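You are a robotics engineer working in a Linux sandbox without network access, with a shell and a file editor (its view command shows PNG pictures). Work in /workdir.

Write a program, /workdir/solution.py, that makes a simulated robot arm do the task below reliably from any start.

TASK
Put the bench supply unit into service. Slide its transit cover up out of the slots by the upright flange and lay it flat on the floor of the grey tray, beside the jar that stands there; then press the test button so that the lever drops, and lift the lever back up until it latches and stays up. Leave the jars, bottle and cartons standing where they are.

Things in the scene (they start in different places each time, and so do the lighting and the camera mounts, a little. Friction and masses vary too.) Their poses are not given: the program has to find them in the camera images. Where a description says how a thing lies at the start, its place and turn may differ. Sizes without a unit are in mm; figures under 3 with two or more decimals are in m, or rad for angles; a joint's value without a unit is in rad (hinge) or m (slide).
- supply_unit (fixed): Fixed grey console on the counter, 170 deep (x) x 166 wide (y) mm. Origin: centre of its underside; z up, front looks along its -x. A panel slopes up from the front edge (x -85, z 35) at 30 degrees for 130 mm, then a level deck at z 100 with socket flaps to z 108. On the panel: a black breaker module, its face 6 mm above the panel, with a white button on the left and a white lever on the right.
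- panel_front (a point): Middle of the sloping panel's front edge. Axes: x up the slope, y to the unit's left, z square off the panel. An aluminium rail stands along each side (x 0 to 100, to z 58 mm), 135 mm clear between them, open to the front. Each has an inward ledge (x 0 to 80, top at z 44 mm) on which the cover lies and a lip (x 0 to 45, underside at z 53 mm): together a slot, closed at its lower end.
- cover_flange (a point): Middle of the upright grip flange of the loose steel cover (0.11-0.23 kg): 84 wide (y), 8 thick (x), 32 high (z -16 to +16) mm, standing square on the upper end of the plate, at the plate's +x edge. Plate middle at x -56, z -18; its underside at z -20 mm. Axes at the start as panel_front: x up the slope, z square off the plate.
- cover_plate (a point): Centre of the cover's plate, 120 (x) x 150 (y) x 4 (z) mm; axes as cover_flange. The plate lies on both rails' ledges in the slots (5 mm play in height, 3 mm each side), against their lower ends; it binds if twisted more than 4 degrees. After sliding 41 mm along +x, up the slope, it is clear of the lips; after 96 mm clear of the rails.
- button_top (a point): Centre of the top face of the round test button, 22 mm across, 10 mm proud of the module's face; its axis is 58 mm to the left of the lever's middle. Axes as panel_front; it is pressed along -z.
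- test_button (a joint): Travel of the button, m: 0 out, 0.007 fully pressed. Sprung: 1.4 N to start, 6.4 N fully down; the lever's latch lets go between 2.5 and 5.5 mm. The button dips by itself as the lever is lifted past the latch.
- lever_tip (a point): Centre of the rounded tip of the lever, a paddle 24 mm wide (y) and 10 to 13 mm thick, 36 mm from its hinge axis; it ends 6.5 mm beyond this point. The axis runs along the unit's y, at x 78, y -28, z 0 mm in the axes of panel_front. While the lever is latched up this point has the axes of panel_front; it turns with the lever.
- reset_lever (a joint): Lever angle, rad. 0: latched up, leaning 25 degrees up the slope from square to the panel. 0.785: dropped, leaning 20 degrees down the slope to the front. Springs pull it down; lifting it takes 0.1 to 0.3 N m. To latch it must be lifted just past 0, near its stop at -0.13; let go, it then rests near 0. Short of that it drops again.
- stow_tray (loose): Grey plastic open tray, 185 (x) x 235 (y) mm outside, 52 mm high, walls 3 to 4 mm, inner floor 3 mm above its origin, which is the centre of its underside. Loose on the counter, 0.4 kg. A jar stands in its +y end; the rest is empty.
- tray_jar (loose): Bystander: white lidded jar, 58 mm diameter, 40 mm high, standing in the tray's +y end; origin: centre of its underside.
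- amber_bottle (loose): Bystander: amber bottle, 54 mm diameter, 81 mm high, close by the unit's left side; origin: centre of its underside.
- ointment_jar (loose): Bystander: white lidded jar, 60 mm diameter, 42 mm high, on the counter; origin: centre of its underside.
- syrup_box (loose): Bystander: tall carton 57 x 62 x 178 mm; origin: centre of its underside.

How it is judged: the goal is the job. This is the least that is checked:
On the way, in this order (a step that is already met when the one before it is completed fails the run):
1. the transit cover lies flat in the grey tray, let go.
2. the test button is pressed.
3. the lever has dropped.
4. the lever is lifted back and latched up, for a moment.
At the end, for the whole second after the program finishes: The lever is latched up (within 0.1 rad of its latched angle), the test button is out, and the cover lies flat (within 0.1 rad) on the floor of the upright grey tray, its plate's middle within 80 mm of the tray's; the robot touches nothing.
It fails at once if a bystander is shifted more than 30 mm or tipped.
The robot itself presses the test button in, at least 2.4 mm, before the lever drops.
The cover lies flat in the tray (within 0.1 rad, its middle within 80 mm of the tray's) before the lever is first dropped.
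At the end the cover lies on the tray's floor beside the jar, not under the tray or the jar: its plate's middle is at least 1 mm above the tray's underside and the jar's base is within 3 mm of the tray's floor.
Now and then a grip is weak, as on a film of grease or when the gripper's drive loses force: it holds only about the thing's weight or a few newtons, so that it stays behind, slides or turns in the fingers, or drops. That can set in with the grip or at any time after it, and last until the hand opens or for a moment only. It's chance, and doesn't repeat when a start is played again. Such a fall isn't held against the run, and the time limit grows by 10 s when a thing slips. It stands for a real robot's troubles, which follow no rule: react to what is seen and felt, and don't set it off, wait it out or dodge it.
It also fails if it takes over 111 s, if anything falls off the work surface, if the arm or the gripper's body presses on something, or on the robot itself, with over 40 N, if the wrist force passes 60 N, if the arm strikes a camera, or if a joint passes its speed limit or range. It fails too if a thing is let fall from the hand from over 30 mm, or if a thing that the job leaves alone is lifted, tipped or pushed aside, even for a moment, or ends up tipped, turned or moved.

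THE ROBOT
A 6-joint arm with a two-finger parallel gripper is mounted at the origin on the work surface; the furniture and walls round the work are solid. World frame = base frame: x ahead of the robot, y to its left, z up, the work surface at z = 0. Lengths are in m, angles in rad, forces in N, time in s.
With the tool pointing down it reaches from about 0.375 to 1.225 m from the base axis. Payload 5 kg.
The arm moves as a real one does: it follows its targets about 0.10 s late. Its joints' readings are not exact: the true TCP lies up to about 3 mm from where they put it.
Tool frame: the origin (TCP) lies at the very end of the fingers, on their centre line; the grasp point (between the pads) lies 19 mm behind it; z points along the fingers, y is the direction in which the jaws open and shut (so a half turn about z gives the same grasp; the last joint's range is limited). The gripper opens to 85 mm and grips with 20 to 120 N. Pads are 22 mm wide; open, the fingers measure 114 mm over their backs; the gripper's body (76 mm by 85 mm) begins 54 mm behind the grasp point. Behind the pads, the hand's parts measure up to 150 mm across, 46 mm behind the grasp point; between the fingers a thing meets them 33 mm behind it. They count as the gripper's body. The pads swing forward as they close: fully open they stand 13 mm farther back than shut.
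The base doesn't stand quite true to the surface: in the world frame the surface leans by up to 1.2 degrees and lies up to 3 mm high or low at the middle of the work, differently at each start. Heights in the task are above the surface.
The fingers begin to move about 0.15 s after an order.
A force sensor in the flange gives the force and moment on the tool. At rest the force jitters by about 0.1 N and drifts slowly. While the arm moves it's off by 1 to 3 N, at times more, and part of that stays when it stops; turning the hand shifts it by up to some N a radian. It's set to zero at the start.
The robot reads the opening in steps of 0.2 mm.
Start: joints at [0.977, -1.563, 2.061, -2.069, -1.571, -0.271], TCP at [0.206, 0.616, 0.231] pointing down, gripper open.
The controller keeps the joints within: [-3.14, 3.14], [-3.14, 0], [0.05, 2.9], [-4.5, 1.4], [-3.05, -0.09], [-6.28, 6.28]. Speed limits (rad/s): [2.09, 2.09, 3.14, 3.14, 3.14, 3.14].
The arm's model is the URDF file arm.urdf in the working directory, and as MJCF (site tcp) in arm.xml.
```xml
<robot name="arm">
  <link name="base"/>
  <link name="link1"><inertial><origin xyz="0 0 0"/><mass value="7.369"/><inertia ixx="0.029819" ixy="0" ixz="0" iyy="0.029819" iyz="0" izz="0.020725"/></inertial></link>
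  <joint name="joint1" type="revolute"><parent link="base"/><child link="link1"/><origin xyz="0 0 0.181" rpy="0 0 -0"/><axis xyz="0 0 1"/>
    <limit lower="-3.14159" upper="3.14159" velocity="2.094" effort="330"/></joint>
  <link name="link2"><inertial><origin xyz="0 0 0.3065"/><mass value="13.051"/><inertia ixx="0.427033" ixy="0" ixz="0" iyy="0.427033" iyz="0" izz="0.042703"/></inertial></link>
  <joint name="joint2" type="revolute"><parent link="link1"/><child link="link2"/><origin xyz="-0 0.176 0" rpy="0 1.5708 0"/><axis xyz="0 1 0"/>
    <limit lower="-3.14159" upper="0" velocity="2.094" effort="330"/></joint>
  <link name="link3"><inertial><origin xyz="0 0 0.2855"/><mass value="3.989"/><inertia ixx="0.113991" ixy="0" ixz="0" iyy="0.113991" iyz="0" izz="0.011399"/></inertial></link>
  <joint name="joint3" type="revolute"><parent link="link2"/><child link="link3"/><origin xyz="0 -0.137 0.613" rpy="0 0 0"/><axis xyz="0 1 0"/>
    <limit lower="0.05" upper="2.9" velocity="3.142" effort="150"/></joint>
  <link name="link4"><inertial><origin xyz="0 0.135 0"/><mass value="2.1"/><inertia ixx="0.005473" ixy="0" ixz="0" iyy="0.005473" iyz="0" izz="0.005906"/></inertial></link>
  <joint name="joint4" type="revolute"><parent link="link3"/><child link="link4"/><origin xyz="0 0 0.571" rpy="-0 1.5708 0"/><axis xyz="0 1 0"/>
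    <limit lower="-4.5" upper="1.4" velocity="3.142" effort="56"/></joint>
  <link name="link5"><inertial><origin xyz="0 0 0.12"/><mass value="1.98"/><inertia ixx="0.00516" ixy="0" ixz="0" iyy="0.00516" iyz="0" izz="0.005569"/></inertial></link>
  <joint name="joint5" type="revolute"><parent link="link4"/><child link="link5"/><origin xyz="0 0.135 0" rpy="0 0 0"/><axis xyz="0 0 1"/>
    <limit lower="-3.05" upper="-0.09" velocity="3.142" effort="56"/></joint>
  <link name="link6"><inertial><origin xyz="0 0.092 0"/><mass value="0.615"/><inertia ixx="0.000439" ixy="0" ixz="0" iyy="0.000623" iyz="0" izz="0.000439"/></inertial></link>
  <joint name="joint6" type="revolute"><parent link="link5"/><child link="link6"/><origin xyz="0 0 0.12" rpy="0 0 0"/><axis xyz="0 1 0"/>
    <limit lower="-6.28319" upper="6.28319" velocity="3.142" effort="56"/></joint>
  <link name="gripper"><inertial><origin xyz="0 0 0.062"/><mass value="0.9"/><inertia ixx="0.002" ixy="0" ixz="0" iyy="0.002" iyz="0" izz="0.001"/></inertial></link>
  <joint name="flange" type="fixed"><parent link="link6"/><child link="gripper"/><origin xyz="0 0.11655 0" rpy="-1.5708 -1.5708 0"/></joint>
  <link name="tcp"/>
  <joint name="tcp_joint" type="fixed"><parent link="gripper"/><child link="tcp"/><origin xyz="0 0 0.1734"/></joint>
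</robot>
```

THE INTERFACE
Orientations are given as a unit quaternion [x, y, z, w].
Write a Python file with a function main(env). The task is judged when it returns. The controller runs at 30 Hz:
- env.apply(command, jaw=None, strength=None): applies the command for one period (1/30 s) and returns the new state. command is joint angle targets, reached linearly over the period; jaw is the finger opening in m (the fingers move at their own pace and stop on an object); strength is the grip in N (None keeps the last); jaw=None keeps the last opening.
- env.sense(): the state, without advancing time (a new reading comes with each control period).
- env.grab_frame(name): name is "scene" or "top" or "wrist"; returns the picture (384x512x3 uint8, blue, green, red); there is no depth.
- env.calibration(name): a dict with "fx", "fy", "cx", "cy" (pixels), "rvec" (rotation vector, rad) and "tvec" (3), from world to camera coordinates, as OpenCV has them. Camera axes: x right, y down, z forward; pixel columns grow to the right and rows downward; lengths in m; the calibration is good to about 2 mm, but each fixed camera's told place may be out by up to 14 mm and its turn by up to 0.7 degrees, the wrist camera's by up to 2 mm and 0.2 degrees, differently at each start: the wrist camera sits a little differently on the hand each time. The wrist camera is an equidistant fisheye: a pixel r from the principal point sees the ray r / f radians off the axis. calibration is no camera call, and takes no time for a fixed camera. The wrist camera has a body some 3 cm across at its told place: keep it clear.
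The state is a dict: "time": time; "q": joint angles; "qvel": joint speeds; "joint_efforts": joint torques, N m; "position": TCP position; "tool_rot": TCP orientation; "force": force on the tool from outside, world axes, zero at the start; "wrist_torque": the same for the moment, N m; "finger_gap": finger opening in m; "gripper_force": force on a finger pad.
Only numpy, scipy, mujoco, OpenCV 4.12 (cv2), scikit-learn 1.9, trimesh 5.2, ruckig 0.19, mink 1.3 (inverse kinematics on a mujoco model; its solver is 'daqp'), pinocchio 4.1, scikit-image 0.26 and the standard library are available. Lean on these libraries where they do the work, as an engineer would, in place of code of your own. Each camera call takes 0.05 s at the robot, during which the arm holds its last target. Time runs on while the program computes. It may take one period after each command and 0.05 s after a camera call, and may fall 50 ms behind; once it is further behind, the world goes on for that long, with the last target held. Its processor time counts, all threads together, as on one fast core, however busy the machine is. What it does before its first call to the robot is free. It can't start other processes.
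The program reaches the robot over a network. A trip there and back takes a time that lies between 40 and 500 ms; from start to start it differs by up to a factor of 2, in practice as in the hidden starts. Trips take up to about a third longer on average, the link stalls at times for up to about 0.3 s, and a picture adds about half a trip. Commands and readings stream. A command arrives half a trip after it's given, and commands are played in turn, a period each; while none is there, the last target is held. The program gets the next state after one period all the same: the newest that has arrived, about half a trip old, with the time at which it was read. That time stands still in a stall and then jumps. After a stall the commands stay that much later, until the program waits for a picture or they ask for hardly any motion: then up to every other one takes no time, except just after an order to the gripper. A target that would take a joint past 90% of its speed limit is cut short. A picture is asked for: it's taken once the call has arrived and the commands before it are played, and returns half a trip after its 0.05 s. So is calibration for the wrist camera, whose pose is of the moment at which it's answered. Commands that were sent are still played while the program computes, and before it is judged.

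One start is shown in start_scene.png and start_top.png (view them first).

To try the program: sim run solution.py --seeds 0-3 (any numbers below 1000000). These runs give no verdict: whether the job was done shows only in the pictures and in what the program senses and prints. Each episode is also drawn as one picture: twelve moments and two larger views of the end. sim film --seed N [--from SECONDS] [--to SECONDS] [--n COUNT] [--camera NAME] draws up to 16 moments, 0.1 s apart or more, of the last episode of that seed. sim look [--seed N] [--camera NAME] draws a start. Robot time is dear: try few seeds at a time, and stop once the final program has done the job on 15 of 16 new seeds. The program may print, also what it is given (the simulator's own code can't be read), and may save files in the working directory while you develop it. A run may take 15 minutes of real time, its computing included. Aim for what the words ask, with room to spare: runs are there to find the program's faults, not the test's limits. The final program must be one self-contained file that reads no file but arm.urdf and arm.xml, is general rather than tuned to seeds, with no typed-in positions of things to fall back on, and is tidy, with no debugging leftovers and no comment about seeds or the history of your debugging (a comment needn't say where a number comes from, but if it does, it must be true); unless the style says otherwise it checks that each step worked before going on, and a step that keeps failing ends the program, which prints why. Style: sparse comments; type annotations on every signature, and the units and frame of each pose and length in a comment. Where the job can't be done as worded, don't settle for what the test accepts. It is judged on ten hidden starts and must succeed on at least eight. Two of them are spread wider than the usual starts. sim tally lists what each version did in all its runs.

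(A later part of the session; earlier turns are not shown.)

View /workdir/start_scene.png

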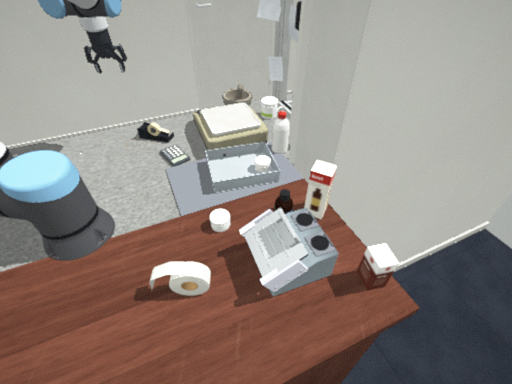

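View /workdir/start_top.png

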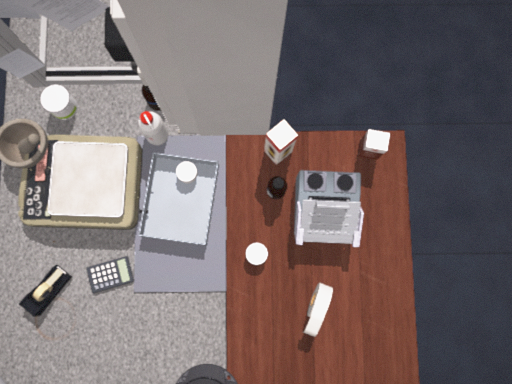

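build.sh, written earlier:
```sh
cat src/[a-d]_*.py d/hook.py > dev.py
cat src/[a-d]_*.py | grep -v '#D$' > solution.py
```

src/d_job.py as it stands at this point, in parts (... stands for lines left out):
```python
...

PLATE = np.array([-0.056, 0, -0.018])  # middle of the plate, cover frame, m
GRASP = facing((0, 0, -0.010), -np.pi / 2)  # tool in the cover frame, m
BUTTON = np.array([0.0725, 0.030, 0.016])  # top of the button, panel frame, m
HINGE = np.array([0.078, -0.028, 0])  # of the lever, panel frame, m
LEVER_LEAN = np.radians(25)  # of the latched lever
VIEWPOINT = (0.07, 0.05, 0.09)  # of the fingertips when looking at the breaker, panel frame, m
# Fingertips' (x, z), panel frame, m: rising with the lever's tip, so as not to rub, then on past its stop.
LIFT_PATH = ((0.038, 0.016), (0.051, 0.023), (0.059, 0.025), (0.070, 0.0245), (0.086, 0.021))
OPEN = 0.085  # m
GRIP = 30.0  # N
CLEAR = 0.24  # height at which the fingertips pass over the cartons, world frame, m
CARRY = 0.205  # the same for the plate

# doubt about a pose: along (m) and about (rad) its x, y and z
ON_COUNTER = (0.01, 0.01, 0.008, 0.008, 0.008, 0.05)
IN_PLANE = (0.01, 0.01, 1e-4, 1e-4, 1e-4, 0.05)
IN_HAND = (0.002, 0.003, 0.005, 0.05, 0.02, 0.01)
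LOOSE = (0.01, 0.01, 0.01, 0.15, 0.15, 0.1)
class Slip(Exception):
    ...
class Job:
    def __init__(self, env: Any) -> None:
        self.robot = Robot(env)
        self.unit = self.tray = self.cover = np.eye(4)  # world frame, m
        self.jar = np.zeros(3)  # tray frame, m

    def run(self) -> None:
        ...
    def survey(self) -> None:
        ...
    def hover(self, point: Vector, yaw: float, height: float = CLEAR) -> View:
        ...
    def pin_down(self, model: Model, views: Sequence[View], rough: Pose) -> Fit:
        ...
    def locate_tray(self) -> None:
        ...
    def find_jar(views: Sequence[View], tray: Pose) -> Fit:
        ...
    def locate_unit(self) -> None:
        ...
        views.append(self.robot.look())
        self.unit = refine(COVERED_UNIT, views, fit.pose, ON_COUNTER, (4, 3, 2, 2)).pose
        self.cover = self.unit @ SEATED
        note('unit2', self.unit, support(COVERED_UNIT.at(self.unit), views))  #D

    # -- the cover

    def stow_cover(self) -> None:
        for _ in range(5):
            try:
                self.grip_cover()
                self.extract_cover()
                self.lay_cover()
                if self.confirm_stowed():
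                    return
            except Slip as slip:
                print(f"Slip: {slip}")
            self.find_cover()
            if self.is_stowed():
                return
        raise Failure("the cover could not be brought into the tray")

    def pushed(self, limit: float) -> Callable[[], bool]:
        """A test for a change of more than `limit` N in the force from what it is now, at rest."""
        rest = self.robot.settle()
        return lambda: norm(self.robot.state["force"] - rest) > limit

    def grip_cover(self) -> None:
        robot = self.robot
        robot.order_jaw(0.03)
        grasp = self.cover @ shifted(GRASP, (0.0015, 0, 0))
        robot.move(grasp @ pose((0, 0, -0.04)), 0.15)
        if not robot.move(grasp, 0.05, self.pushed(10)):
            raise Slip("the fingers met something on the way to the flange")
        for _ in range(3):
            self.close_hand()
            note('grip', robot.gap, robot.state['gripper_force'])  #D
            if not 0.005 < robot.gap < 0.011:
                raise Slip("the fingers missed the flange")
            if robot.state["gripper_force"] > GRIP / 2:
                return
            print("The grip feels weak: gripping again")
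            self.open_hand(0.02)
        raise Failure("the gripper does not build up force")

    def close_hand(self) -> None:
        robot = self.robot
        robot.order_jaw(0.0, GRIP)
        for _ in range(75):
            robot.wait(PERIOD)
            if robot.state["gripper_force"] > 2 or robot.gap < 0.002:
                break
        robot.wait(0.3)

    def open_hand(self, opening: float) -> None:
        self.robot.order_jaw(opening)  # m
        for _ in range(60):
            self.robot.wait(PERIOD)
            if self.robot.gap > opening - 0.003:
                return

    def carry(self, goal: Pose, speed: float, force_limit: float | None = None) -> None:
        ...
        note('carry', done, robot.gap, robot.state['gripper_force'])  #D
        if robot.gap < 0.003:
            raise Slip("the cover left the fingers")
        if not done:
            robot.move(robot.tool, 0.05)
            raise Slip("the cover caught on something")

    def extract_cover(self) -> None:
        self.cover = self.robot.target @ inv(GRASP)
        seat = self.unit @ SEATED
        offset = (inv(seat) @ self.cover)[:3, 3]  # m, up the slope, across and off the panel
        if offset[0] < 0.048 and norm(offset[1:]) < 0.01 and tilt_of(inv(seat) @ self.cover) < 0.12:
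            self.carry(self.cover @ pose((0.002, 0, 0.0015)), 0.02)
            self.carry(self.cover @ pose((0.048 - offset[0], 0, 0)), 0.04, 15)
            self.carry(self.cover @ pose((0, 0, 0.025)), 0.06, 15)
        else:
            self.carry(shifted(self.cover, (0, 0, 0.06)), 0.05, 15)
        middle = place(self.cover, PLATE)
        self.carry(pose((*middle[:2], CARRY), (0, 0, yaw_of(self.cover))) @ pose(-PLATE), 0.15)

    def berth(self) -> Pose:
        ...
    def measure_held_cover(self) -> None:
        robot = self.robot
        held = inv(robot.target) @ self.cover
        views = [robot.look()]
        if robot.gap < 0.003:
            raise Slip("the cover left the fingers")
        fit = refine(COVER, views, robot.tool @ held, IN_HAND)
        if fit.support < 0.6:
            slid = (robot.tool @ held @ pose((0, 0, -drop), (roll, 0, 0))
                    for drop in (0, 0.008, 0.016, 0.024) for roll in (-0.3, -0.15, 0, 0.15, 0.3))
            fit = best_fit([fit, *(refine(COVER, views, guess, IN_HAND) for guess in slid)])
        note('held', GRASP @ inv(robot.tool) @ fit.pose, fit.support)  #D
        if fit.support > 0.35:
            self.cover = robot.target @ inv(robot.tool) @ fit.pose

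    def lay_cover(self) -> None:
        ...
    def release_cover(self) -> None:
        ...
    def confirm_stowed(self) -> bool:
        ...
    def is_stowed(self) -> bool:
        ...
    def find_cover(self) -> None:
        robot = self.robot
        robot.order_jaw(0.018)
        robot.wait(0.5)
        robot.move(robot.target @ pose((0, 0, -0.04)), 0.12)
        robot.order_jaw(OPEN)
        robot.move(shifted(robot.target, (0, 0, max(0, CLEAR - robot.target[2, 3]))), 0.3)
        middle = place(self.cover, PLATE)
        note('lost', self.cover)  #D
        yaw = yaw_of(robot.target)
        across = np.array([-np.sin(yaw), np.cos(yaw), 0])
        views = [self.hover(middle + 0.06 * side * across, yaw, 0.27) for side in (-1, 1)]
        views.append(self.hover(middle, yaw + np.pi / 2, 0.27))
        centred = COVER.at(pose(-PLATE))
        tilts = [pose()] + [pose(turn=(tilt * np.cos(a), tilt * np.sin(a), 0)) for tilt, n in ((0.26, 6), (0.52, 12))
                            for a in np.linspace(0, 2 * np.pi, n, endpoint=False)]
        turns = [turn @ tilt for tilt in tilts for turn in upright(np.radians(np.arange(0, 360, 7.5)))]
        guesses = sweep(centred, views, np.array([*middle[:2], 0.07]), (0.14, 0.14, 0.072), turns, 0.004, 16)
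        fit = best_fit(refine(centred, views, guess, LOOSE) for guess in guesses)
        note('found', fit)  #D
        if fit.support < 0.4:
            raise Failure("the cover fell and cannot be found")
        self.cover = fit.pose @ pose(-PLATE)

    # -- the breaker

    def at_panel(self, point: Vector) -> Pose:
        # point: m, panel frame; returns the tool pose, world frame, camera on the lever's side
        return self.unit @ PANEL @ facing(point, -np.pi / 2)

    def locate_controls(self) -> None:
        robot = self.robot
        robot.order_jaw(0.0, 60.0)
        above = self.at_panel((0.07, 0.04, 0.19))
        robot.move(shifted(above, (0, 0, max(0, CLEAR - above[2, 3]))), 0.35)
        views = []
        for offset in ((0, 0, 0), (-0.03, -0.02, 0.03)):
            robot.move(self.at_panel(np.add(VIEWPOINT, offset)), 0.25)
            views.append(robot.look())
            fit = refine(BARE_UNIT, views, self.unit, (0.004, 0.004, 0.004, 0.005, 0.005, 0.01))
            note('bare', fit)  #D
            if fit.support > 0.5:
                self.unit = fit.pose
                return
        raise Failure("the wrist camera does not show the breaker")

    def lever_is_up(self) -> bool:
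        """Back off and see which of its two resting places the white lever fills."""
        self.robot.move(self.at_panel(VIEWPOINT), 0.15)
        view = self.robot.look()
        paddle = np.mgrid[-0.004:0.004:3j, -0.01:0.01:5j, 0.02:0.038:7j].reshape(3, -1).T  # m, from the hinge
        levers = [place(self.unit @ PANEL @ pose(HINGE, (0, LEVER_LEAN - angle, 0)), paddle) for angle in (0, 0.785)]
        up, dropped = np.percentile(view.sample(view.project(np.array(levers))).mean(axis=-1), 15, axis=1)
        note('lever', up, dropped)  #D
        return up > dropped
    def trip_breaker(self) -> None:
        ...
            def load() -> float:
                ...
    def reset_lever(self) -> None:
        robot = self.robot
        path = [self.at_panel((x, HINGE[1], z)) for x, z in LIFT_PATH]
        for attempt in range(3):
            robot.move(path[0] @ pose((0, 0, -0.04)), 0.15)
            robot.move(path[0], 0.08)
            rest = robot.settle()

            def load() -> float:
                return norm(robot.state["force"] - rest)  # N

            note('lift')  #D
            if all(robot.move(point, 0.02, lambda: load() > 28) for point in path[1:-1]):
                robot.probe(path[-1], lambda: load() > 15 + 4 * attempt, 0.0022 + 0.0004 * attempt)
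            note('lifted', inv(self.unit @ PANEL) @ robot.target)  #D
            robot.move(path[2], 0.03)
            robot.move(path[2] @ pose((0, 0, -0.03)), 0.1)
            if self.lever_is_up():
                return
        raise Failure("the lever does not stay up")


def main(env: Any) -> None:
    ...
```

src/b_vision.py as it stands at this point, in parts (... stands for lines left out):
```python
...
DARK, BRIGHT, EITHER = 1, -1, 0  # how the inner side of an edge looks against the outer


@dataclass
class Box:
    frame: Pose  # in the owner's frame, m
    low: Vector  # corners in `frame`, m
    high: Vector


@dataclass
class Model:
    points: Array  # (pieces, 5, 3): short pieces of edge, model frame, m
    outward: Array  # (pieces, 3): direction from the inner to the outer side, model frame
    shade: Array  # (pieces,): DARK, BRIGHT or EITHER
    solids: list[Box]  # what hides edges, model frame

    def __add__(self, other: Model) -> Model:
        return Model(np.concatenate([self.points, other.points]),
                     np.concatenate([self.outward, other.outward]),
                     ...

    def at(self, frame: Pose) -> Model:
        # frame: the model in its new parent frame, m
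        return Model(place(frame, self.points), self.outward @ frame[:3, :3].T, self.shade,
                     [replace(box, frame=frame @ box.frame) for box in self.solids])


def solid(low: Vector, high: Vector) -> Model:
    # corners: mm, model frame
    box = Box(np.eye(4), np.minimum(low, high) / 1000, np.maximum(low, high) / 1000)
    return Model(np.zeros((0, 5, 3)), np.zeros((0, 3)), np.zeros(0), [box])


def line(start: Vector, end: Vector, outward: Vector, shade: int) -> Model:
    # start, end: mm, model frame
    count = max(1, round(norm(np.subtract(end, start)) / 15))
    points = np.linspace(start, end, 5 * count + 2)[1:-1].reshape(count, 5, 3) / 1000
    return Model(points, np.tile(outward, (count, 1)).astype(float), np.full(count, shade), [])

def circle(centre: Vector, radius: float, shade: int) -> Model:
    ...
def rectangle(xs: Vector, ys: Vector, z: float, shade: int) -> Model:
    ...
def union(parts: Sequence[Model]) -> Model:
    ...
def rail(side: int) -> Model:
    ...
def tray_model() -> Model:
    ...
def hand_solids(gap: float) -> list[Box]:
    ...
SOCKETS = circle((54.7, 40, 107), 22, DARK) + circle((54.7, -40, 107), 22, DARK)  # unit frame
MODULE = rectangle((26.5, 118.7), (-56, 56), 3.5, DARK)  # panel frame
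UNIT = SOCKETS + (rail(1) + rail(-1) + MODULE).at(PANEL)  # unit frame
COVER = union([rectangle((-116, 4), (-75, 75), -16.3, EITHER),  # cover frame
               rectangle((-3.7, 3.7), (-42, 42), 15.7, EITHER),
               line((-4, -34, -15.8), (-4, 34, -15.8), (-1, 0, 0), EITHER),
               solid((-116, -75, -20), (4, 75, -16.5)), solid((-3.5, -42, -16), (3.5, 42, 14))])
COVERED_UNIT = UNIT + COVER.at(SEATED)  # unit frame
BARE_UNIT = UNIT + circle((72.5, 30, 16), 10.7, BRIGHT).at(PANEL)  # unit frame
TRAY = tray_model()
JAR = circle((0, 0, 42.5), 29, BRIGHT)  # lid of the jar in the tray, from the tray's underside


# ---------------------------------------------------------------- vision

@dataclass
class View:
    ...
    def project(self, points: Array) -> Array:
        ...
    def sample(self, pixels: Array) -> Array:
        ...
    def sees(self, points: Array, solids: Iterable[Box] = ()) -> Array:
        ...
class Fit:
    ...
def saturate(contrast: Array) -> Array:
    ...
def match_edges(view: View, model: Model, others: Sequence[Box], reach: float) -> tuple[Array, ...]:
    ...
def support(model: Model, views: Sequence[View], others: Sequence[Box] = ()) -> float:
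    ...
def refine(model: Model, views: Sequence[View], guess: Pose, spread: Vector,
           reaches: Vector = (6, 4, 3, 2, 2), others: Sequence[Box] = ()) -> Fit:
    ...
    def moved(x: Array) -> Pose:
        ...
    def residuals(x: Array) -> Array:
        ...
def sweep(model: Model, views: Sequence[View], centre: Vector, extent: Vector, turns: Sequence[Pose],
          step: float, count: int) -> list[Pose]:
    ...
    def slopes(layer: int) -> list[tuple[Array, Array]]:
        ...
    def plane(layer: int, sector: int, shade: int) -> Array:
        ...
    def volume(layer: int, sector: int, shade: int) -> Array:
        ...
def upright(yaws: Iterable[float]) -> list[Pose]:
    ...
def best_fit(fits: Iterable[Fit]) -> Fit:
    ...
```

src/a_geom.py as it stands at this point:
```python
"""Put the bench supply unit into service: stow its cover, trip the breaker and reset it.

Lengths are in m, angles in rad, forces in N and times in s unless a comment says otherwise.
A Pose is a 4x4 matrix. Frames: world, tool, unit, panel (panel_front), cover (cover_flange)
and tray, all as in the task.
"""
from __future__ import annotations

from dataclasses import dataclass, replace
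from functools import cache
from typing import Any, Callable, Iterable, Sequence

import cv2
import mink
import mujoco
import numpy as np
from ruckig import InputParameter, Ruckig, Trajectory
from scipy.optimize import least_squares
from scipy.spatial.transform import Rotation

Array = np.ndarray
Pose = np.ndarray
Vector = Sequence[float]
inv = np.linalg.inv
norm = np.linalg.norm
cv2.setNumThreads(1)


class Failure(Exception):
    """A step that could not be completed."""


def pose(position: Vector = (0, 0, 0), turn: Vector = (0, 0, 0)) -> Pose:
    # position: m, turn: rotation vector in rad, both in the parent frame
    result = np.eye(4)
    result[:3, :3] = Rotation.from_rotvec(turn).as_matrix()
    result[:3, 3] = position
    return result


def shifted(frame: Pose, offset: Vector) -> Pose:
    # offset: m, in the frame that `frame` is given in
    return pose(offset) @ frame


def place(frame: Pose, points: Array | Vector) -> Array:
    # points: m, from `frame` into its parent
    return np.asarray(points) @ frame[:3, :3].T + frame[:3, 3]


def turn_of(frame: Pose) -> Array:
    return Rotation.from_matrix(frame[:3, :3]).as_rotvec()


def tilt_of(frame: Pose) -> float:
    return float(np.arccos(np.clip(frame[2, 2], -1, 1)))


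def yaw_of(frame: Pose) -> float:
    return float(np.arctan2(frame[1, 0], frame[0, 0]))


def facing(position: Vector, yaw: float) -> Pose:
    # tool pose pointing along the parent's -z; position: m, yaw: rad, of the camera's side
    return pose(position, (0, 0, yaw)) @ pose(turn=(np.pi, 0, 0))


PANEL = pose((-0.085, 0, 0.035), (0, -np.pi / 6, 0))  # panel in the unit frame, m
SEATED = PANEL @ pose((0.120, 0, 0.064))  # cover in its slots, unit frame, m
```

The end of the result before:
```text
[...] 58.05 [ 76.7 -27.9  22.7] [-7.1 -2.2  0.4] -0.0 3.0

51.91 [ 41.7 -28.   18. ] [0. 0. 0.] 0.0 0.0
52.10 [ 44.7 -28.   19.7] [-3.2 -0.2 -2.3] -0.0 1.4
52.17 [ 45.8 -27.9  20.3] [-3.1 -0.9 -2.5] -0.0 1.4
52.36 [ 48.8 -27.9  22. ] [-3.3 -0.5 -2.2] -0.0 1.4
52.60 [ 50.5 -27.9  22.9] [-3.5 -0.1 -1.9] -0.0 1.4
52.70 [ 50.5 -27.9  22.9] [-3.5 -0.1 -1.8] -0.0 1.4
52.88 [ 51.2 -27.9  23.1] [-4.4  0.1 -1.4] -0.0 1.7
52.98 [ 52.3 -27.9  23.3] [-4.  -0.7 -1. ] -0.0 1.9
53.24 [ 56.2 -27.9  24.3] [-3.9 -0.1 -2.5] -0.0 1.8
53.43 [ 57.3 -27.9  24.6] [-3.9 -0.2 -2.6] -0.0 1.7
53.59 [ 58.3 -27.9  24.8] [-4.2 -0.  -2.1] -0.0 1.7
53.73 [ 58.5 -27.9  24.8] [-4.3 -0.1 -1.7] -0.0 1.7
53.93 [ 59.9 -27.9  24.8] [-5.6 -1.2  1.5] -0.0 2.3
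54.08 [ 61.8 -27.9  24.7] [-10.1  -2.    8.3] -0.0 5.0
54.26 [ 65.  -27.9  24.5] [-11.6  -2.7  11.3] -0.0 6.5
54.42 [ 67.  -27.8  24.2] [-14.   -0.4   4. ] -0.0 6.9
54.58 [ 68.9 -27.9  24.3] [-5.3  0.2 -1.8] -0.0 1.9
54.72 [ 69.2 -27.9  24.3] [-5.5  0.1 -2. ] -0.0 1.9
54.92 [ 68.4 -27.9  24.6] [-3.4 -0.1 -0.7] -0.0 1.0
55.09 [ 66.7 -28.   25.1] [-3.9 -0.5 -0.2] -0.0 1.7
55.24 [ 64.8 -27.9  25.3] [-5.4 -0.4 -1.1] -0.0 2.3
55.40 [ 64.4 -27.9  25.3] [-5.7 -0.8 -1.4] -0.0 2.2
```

```bash
cd /workdir; python - <<'E'
s=open('src/d_job.py').read()
def rep(a,b):
    global s
    assert a in s,a
    s=s.replace(a,b)
rep("(0.070, 0.0245), (0.086, 0.021))","(0.070, 0.0245), (0.075, 0.023))")
rep("then on past its stop.","then on past the latch.")
rep("""                robot.probe(path[-1], lambda: load() > 15 + 4 * attempt, 0.0022 + 0.0004 * attempt)""",
"""                further = self.at_panel((LIFT_PATH[-1][0] + 0.003 * attempt, HINGE[1], LIFT_PATH[-1][1]))
                robot.settle()
                robot.probe(further, lambda: load() > 22 + 3 * attempt, 0.0022 + 0.0004 * attempt)""")
rep("path[1:-1]):","path[1:-1]):")
rep("""        self.jar = np.zeros(3)  # tray frame, m
""","""        self.jar = np.zeros(3)  # tray frame, m
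        self.grasp = GRASP  # tool in the cover frame, m
""")
a=s.index("    def stow_cover");b=s.index("    def close_hand")
s=s[:a]+'''    def stow_cover(self) -> None:
        for _ in range(4):
            try:
                self.reach_flange()
                self.take_hold()
                self.lift_cover()
                self.lay_cover()
                if self.confirm_stowed():
                    return
                print("The cover is not seen flat in the tray")
            except Slip as slip:
                print(f"Looking for the cover again: {slip}")
                self.release_cover()
            self.find_cover()
            if self.is_stowed():
                return
            self.choose_grasp()
        raise Failure("the cover could not be brought into the tray")

    def pushed(self, limit: float) -> Callable[[], bool]:
        """A test for a change of more than `limit` N in the force from what it is now, at rest."""
        rest = self.robot.settle()
        return lambda: norm(self.robot.state["force"] - rest) > limit

    def reach_flange(self) -> None:
        robot = self.robot
        robot.order_jaw(AJAR)
        grasp = self.cover @ shifted(self.grasp, (0.0015, 0, 0))  # so that closing draws it off the slots' ends
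        robot.move(grasp @ pose((0, 0, -0.04)), 0.15)
        if not robot.move(grasp, 0.04, self.pushed(8)):
            raise Slip("the fingers met something on the way to the flange")

    def grip_is_firm(self) -> bool:
        return self.robot.state["gripper_force"] > GRIP / 2

    def take_hold(self) -> None:
        for _ in range(3):
            self.close_hand()
            note('grip', self.robot.gap, self.robot.state['gripper_force'])  #D
            if not 0.005 < self.robot.gap < 0.012:
                raise Slip("the fingers missed the flange")
            if self.grip_is_firm():
                self.cover = self.robot.target @ inv(self.grasp)
                return
            print("The grip feels weak: gripping again")
            self.open_hand(0.02)
        raise Failure("the gripper does not build up force")

'''+s[b:]
a=s.index("    def extract_cover");b=s.index("    def berth")
s=s[:a]+'''    def lift_cover(self) -> None:
        start = self.cover
        seated = inv(self.unit @ SEATED) @ start  # m: up the slope, across and off the panel
        if seated[0, 3] < 0.046 and norm(seated[1:3, 3]) < 0.01 and tilt_of(seated) < 0.12:
            eased = start @ pose((0.002, 0, 0.0015))
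            free = start @ pose((0.050 - seated[0, 3], 0, 0.0015))
            self.carry(eased, 0.02)
            self.carry(free, 0.04, 15)
            if not self.grip_is_firm():
                print("The grip went weak: putting the cover back to grip again")
                self.carry(eased, 0.04, 15)
                self.open_hand(0.02)
                self.take_hold()
                self.carry(free, 0.04, 15)
            self.carry(free @ pose((0, 0, 0.025)), 0.06, 15)
        else:
            self.carry(shifted(start, (0, 0, 0.04)), 0.04, 15)
            self.carry(shifted(start, (0, 0, max(0.04, 0.13 - place(start, PLATE)[2]))), 0.1)
        middle = place(self.cover, PLATE)
        self.carry(pose((*middle[:2], CARRY), (0, 0, yaw_of(self.cover))) @ pose(-PLATE), 0.15)

'''+s[b:]
rep("GRASP @ inv(robot.tool) @ fit.pose","self.grasp @ inv(robot.tool) @ fit.pose")
rep("""        robot.order_jaw(0.018)
        robot.wait(0.5)
        robot.move(robot.target @ pose((0, 0, -0.04)), 0.12)
        robot.order_jaw(OPEN)
""","")
rep("GRIP = 30.0","AJAR = 0.03  # opening round the flange, m\nGRIP = 30.0")
rep("""        fit = best_fit(refine(centred, views, guess, LOOSE) for guess in guesses)
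""","""        hiding = [*UNIT_BODY.at(self.unit).solids, *TRAY.at(self.tray).solids]
        fit = best_fit(refine(centred, views, guess, LOOSE, others=hiding) for guess in guesses)
""")
rep("""        self.cover = fit.pose @ pose(-PLATE)
""","""        self.cover = fit.pose @ pose(-PLATE)
        if norm((self.cover - self.tray)[:2, 3]) < 0.25:
            tray = refine(TRAY, views, self.tray, ON_COUNTER, others=COVER.at(self.cover).solids)
            note('tray again', tray)  #D
            if tray.support > 0.5:
                self.tray = tray.pose

    def choose_grasp(self) -> None:
        \"\"\"Pick the plainest hold on the flange that keeps the hand off the unit, the tray and its jar.\"\"\"
        jar = solid((-29, -29, 0), (29, 29, 43)).at(pose(self.jar))
        counter = solid((-2000, -2000, -200), (2000, 2000, 0))
        obstacles = (UNIT_BODY.at(self.unit) + (TRAY + jar + counter).at(self.tray)).solids
        camera = Box(self.robot.mount, (-0.02,) * 3, (0.02,) * 3)
        grid = np.mgrid[0:1:6j, 0:1:6j, 0:1:8j].reshape(3, -1).T
        hand = np.concatenate([place(box.frame, box.low + grid * np.subtract(box.high, box.low))
                               for box in [*hand_solids(AJAR), camera]])  # m, tool frame
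        options = []
        for side, roll, along in product((0, np.pi), (0, -0.35, 0.35), (0, -0.022, 0.022)):
            grasp = pose((0, along, 0.008 * abs(roll)), (roll, 0, 0)) @ GRASP @ pose(turn=(0, 0, side))
            tool = self.cover @ grasp
            hits = sum(box.holds(place(tool, hand)).sum() for box in obstacles)
            turning = norm(turn_of(inv(self.robot.target) @ tool))
            options.append((hits + abs(roll) + 20 * abs(along) + 0.5 * tilt_of(tool @ facing((0, 0, 0), 0))
                            + 0.05 * turning, hits, grasp))
        _, hits, self.grasp = min(options, key=lambda option: option[0])
        note('grasp', hits, self.grasp)  #D
        if hits > 12:
            raise Failure("the cover lies where the hand cannot get at its flange")
        above = self.cover @ self.grasp @ pose((0, 0, -0.06))
        self.robot.order_jaw(AJAR)
        self.robot.move(shifted(above, (0, 0, max(0, CLEAR - above[2, 3]))), 0.3)
        self.robot.move(above, 0.2)
""")
open('src/d_job.py','w').write(s)
s=open('src/b_vision.py').read()
rep("""    high: Vector

""","""    high: Vector

    def holds(self, points: Array) -> Array:
        local = place(inv(self.frame), points)  # points: m, the owner's frame
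        return np.all((local > self.low) & (local < self.high), axis=-1)

""")
rep("TRAY = tray_model()","""UNIT_BODY = union([UNIT, solid((-85, -83, 0), (85, 83, 35)), solid((28, -83, 0), (85, 83, 104)),  # unit frame
                   solid((0, -83, -30), (130, 83, 4)).at(PANEL), solid((80, -40, 0), (99, -16, 37)).at(PANEL)])
TRAY = tray_model()""")
open('src/b_vision.py','w').write(s)
s=open('src/a_geom.py').read()
rep("from typing","from itertools import product\nfrom typing")
open('src/a_geom.py','w').write(s)
E
cat >> d/hook.py <<'E'
# forced drop: (index of carry call, delay s)
_DROP=eval(open('d/drop.txt').read())
_carry=Job.carry;_n=[0,None]
def _c(self,*a):
    _n[0]+=1
    if _DROP and _n[0]==_DROP[0]:_n[1]=-int(_DROP[1]*30)
    return _carry(self,*a)
Job.carry=_c
def _s2(self,joints,jaw=None,strength=None):
    if _n[1] is not None:
        _n[1]+=1
        if _n[1]==1:jaw=_DROP[2];note('FORCED DROP')
        if _n[1]==int(_DROP[3]*30):jaw=0.;_n[1]=None
    _s(self,joints,jaw,strength)
Robot.step=_s2
E
sh build.sh; echo "(3,.5,.0095,.9)" > d/drop.txt; sim run dev.py --seeds 9 | grep -v "carry True"; echo "(5,.7,.0095,.5)" > d/drop.txt; sim run dev.py --seeds 10 | grep -v "carry True"
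```

```text
seed 9: stopped at 58.99 s: the arm or the gripper's body pressed on something with over 40 N (58.99 s, 4.97 s of it while the program computed)
  peaks (forces smoothed over 0.04 s; joint_speed as a share of its limit): {'wrist_N': 6.99, 'joint_speed': 0.91}
  printed:
      0.0 survey [ 463.3 -370.1    0. ][-0.   0.  -1.3] s=0.84 [561.7  -2.3   0. ][ 0.  -0.  11.6] s=0.68
      6.1 tray [545.8 -10.4   6.5][-0.1  0.2 12.2] s=0.84 [553.7  74.4   6.4][-0.   0.  -2.7] s=0.67 [0.0257 0.0812 0.0002]
      9.1 unit [ 446.  -376.1    8.9][-0.5  0.8 -1.5] s=0.91
     11.2 unit2 [ 445.3 -375.6    7.6][-0.3  1.1 -1.5] 0.8508
     15.8 grip 0.0074 34.5687
     18.9 FORCED DROP
     20.5 carry False 0.0007 0.0
    Looking for the cover again: the cover left the fingers
     22.4 lost [ 466.1 -374.9  205.7][ -0.4 -28.7  -1.3]
     27.9 found [ 436.9 -374.1  124.6][-0.9  7.6 -2. ] s=0.92
     27.9 grasp 0 [  0.   0. -10.][180.   0.  90.]
     38.0 grip 0.0074 33.9557
     43.5 held [ 0.6 -1.2  1.4][ 0.3 -0.1  0. ] 0.9339
     47.2 held [ 0.4 -1.2  0.5][0.5 0.1 0.1] 0.8955
     52.3 touch True -0.0049 0.0076 25.1638
     55.3 stowed [-0.9  0.5 -4.2][ 0.4 -1.   0.1] 0.9034
    log 69587
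seed 9 drawn, picture: /workdir/pics/film_13_9.png
1 run
seed 10: stopped at 40.17 s: the arm or the gripper's body pressed on something with over 40 N (arm wrist2 on jamb_left_c0) (40.17 s, 4.92 s of it while the program computed)
  peaks (forces smoothed over 0.04 s; joint_speed as a share of its limit): {'wrist_N': 9.11, 'joint_speed': 0.54}
  printed:
      0.0 survey [590.9  16.5   0. ][  0.    0.  -21.4] s=0.84 [ 471.3 -349.6   -0. ][  0.   -0.  134.2] s=0.67
      7.1 tray [ 471.9 -354.7    8.1][ -0.2  -0.7 134.5] s=0.64 [ 402.9 -400.1    8.1][ 0. -0. -0.] s=0.54 [0.016  0.0811 0.0001]
     10.2 unit [591.4  10.2   6.8][  0.    0.8 -20.8] s=0.86
     12.6 unit2 [591.   10.3   6.9][  0.    0.9 -20.8] 0.859
     17.7 grip 0.0079 8.9521
    The grip feels weak: gripping again
     19.4 grip 0.0074 35.1596
     25.4 FORCED DROP
     26.6 carry False 0.0007 0.0
    Looking for the cover again: the cover left the fingers
     28.7 lost [ 493.3 -309.4  222.7][  -0.6    0.3 -112. ]
     34.6 found [ 536.6 -164.    42.5][-26.2  -1.6 -83.6] s=0.66
     34.6 tray again [ 471.6 -361.7    7.9][  0.4  -0.8 134.5] s=0.67
     34.6 grasp 0 [  0.   0. -10.][180.   0. -90.]
    log 77994
seed 10 drawn, picture: /workdir/pics/film_14_10.png
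1 run
```

View /workdir/pics/film_13_9.png

View /workdir/pics/film_14_10.png

```bash
cd /workdir; python -c "
exec(open('d/vis.py').read())
L,V=load(69587)
for q,s in L['steps'][-100::5]+L['steps'][-3:]: print(round(s['time'],2),q.round(2),s['q'].round(2),s['position'].round(3))
for k in (69587,77994,54346,45152,31143,36142):
  L,V=load(k);Q=np.array([q for q,s in L['steps']]);print(Q.min(0).round(2),Q.max(0).round(2))
L,V=load(69587);Q=np.array([q for q,s in L['steps'] if s['time']<50]);print(Q[Q[:,2].argmax()])
L,V=load(77994);print(L['steps'][-1][1]['position'],L['steps'][-1][1]['q'])
f=[x[2][1] for x in L['notes'] if x[2][0]=='found'][0]
tile([draw(v,[COVER.at(f@pose(-PLATE))],1) for v in V[-3:]],3)
"
```

View /workdir/d/m.png

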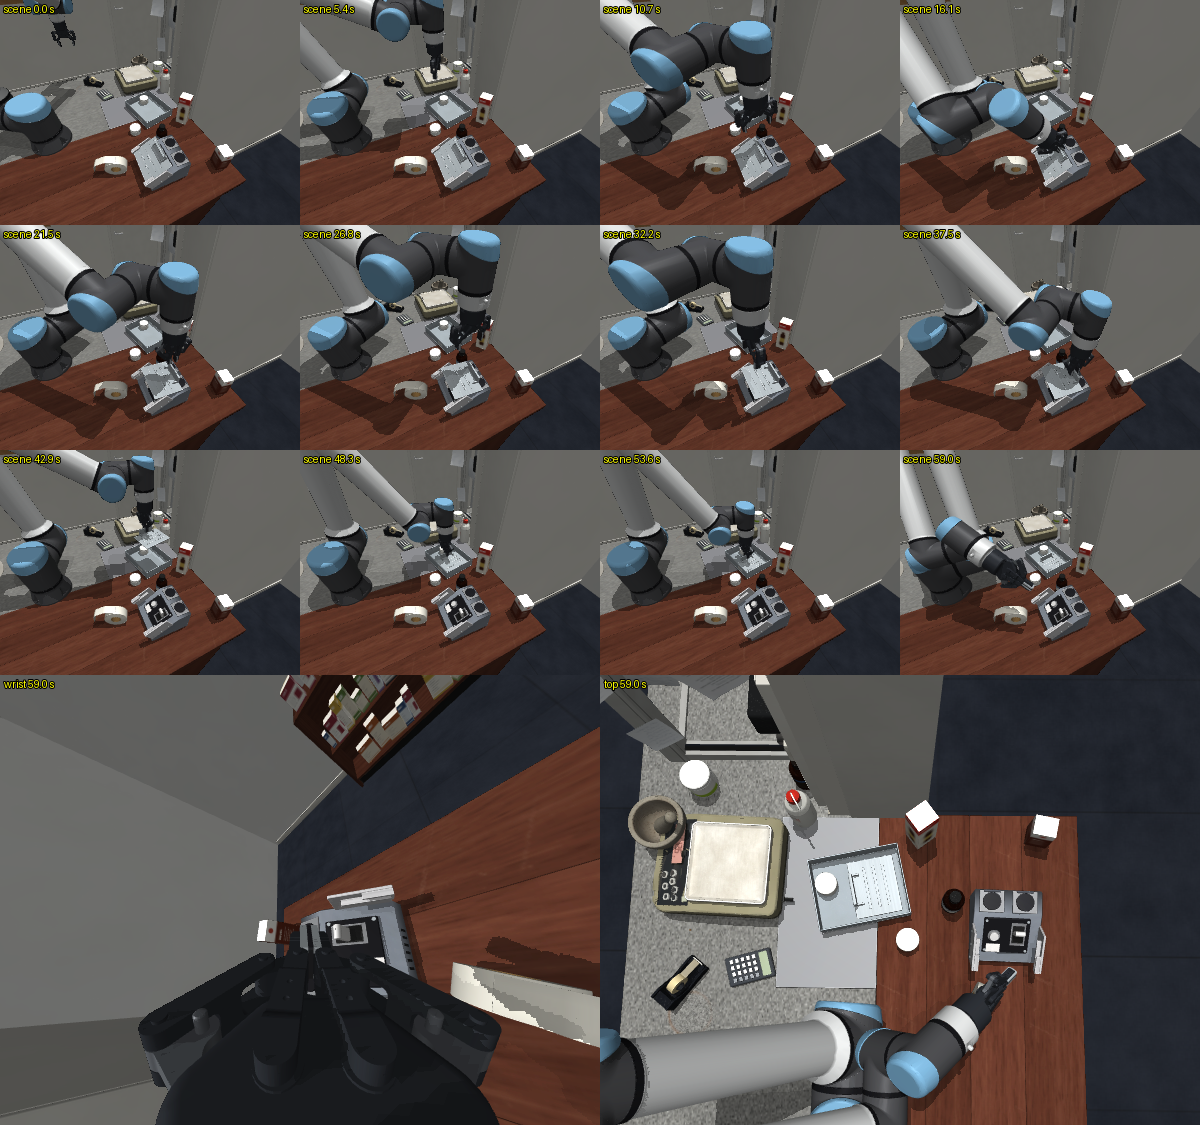

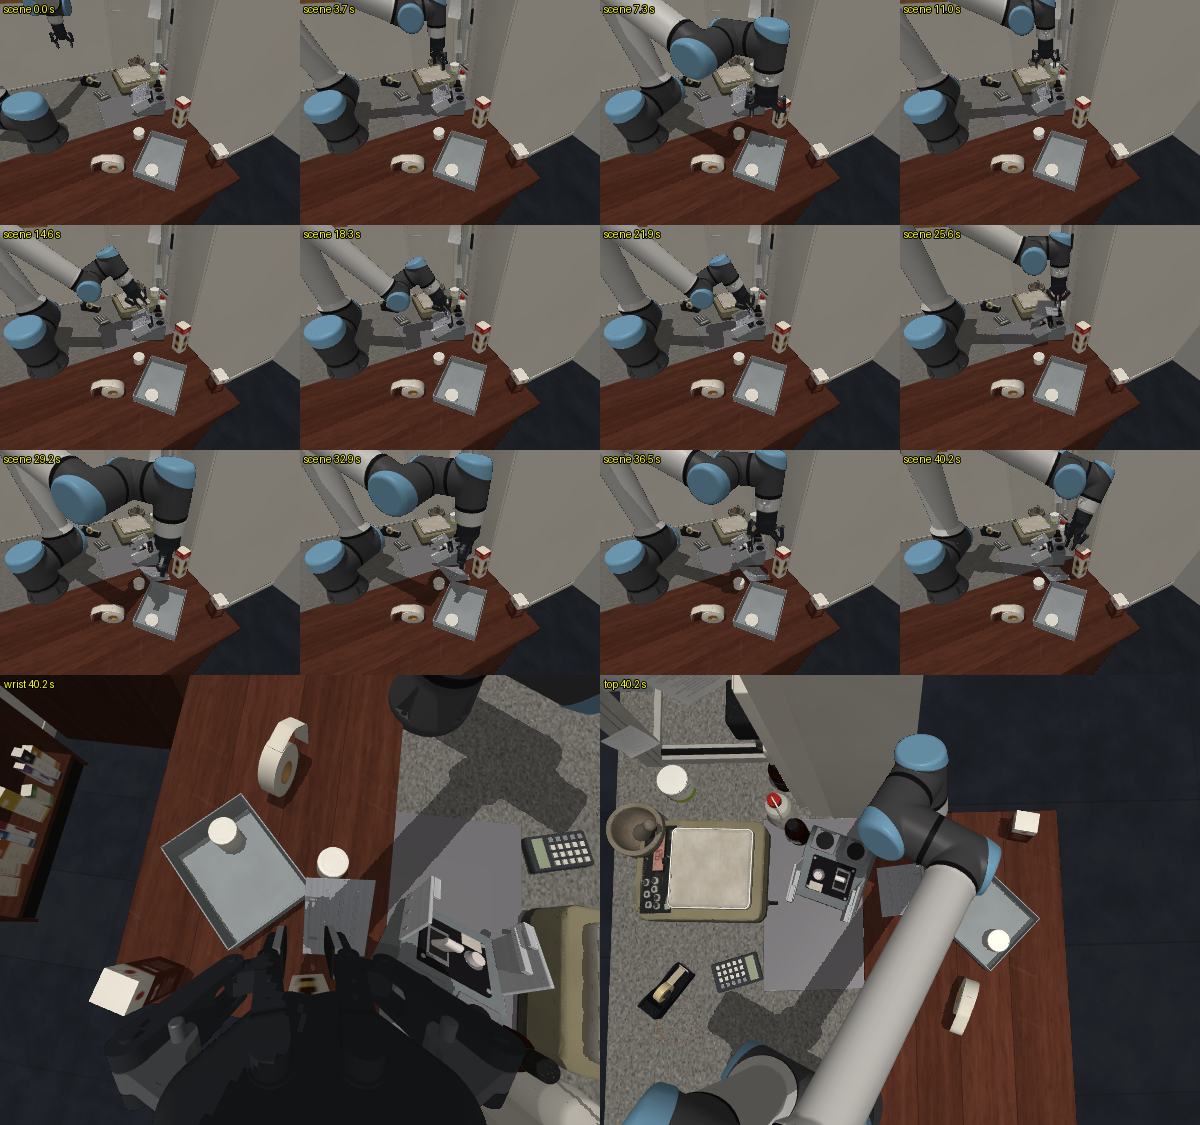

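```text
54.9 [-0.33 -1.77  2.22 -2.02 -1.54 -3.69] [-0.33 -1.62  2.36 -2.29 -1.54 -3.69] [0.541 0.005 0.119]
55.08 [-0.33 -1.77  2.22 -2.01 -1.54 -3.69] [-0.33 -1.69  2.31 -2.18 -1.54 -3.69] [0.541 0.005 0.169]
55.27 [-0.33 -1.77  2.22 -2.01 -1.54 -3.69] [-0.33 -1.75  2.25 -2.06 -1.54 -3.69] [0.541 0.005 0.22 ]
56.0 [-0.33 -1.77  2.22 -2.02 -1.54 -3.69] [-0.33 -1.77  2.22 -2.01 -1.54 -3.69] [0.541 0.005 0.24 ]
56.17 [-0.36 -1.79  2.24 -2.03 -1.55 -3.76] [-0.33 -1.77  2.22 -2.01 -1.54 -3.69] [0.541 0.005 0.24 ]
56.33 [-0.43 -1.85  2.3  -2.08 -1.56 -3.97] [-0.33 -1.77  2.22 -2.01 -1.54 -3.69] [0.541 0.005 0.24 ]
56.52 [-0.57 -1.94  2.38 -2.15 -1.55 -4.29] [-0.34 -1.77  2.23 -2.02 -1.55 -3.71] [0.539 0.001 0.24 ]
56.67 [-0.73 -2.03  2.44 -2.19 -1.49 -4.65] [-0.38 -1.81  2.26 -2.05 -1.56 -3.82] [ 0.527 -0.018  0.24 ]
56.79 [-0.94 -2.1   2.5  -2.2  -1.39 -5.03] [-0.44 -1.86  2.31 -2.09 -1.56 -4.  ] [ 0.509 -0.046  0.241]
56.99 [-1.16 -2.15  2.52 -2.17 -1.27 -5.44] [-0.59 -1.96  2.39 -2.15 -1.54 -4.35] [ 0.476 -0.1    0.241]
57.16 [-1.37 -2.15  2.52 -2.09 -1.15 -5.85] [-0.77 -2.04  2.45 -2.2  -1.47 -4.71] [ 0.445 -0.149  0.242]
57.28 [-1.49 -2.12  2.5  -2.03 -1.08 -6.12] [-0.92 -2.1   2.49 -2.2  -1.4  -5.  ] [ 0.422 -0.186  0.242]
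57.49 [-1.52 -2.11  2.49 -2.01 -1.07 -6.19] [-1.2  -2.15  2.52 -2.15 -1.25 -5.51] [ 0.383 -0.248  0.243]
57.58 [-1.52 -2.11  2.5  -2.01 -1.07 -6.19] [-1.3  -2.15  2.52 -2.12 -1.19 -5.7 ] [ 0.369 -0.271  0.243]
57.84 [-1.54 -2.15  2.55 -2.09 -1.03 -6.16] [-1.49 -2.12  2.5  -2.02 -1.08 -6.13] [ 0.337 -0.323  0.244]
58.02 [-1.59 -2.26  2.66 -2.3  -0.96 -6.05] [-1.51 -2.11  2.5  -2.01 -1.07 -6.18] [ 0.332 -0.33   0.244]
58.15 [-1.63 -2.32  2.81 -2.66 -0.91 -5.85] [-1.52 -2.11  2.49 -2.01 -1.07 -6.19] [ 0.331 -0.331  0.244]
58.34 [-1.59 -2.12  2.95 -3.32 -0.95 -5.57] [-1.53 -2.12  2.51 -2.04 -1.05 -6.18] [ 0.332 -0.332  0.244]
58.46 [-1.41 -1.32  3.01 -4.48 -1.19 -5.29] [-1.55 -2.17  2.56 -2.12 -1.02 -6.14] [ 0.332 -0.332  0.243]
58.66 [-1.12 -0.9   2.9  -5.02 -1.61 -5.13] [-1.61 -2.29  2.72 -2.42 -0.94 -5.98] [ 0.334 -0.332  0.239]
58.74 [-1.01 -0.84  2.84 -5.1  -1.77 -5.11] [-1.62 -2.31  2.79 -2.61 -0.91 -5.88] [ 0.335 -0.332  0.237]
58.77 [-0.96 -0.82  2.81 -5.13 -1.85 -5.1 ] [-1.62 -2.31  2.82 -2.69 -0.91 -5.83] [ 0.336 -0.332  0.236]
58.81 [-0.92 -0.8   2.77 -5.15 -1.93 -5.11] [-1.62 -2.3   2.85 -2.78 -0.91 -5.79] [ 0.336 -0.332  0.235]
[-1.63 -2.32  2.03 -5.15 -1.93 -6.19] [ 0.98 -0.8   3.01 -1.93 -0.9   1.31]
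[-1.   -1.9   1.89 -2.98 -1.85 -0.37] [ 0.98 -1.44  2.54 -1.65 -1.57  3.27]
[-1.31 -2.13  2.06 -3.11 -1.57 -0.42] [ 0.98 -1.47  2.66 -1.89 -1.22  1.29]
[-1.35 -2.06  2.02 -2.87 -1.57 -0.43] [ 0.98 -1.47  2.54 -1.88 -1.1   1.25]
[-1.23 -2.26  2.06 -3.05 -1.57 -1.46] [ 0.98 -1.56  2.7  -1.88 -1.09  1.26]
[-1.06 -2.14  2.   -3.24 -1.59 -0.81] [ 0.98 -1.27  2.77 -1.96 -1.31  1.59]
[-1.38316384 -1.92832742  2.49442727 -2.26203209 -1.07627357  0.24233484]
[ 0.56074711 -0.22147939  0.24958515] [-0.5561476  -1.53838859  1.97711234 -1.79243893 -1.8006923   2.28773071]
```

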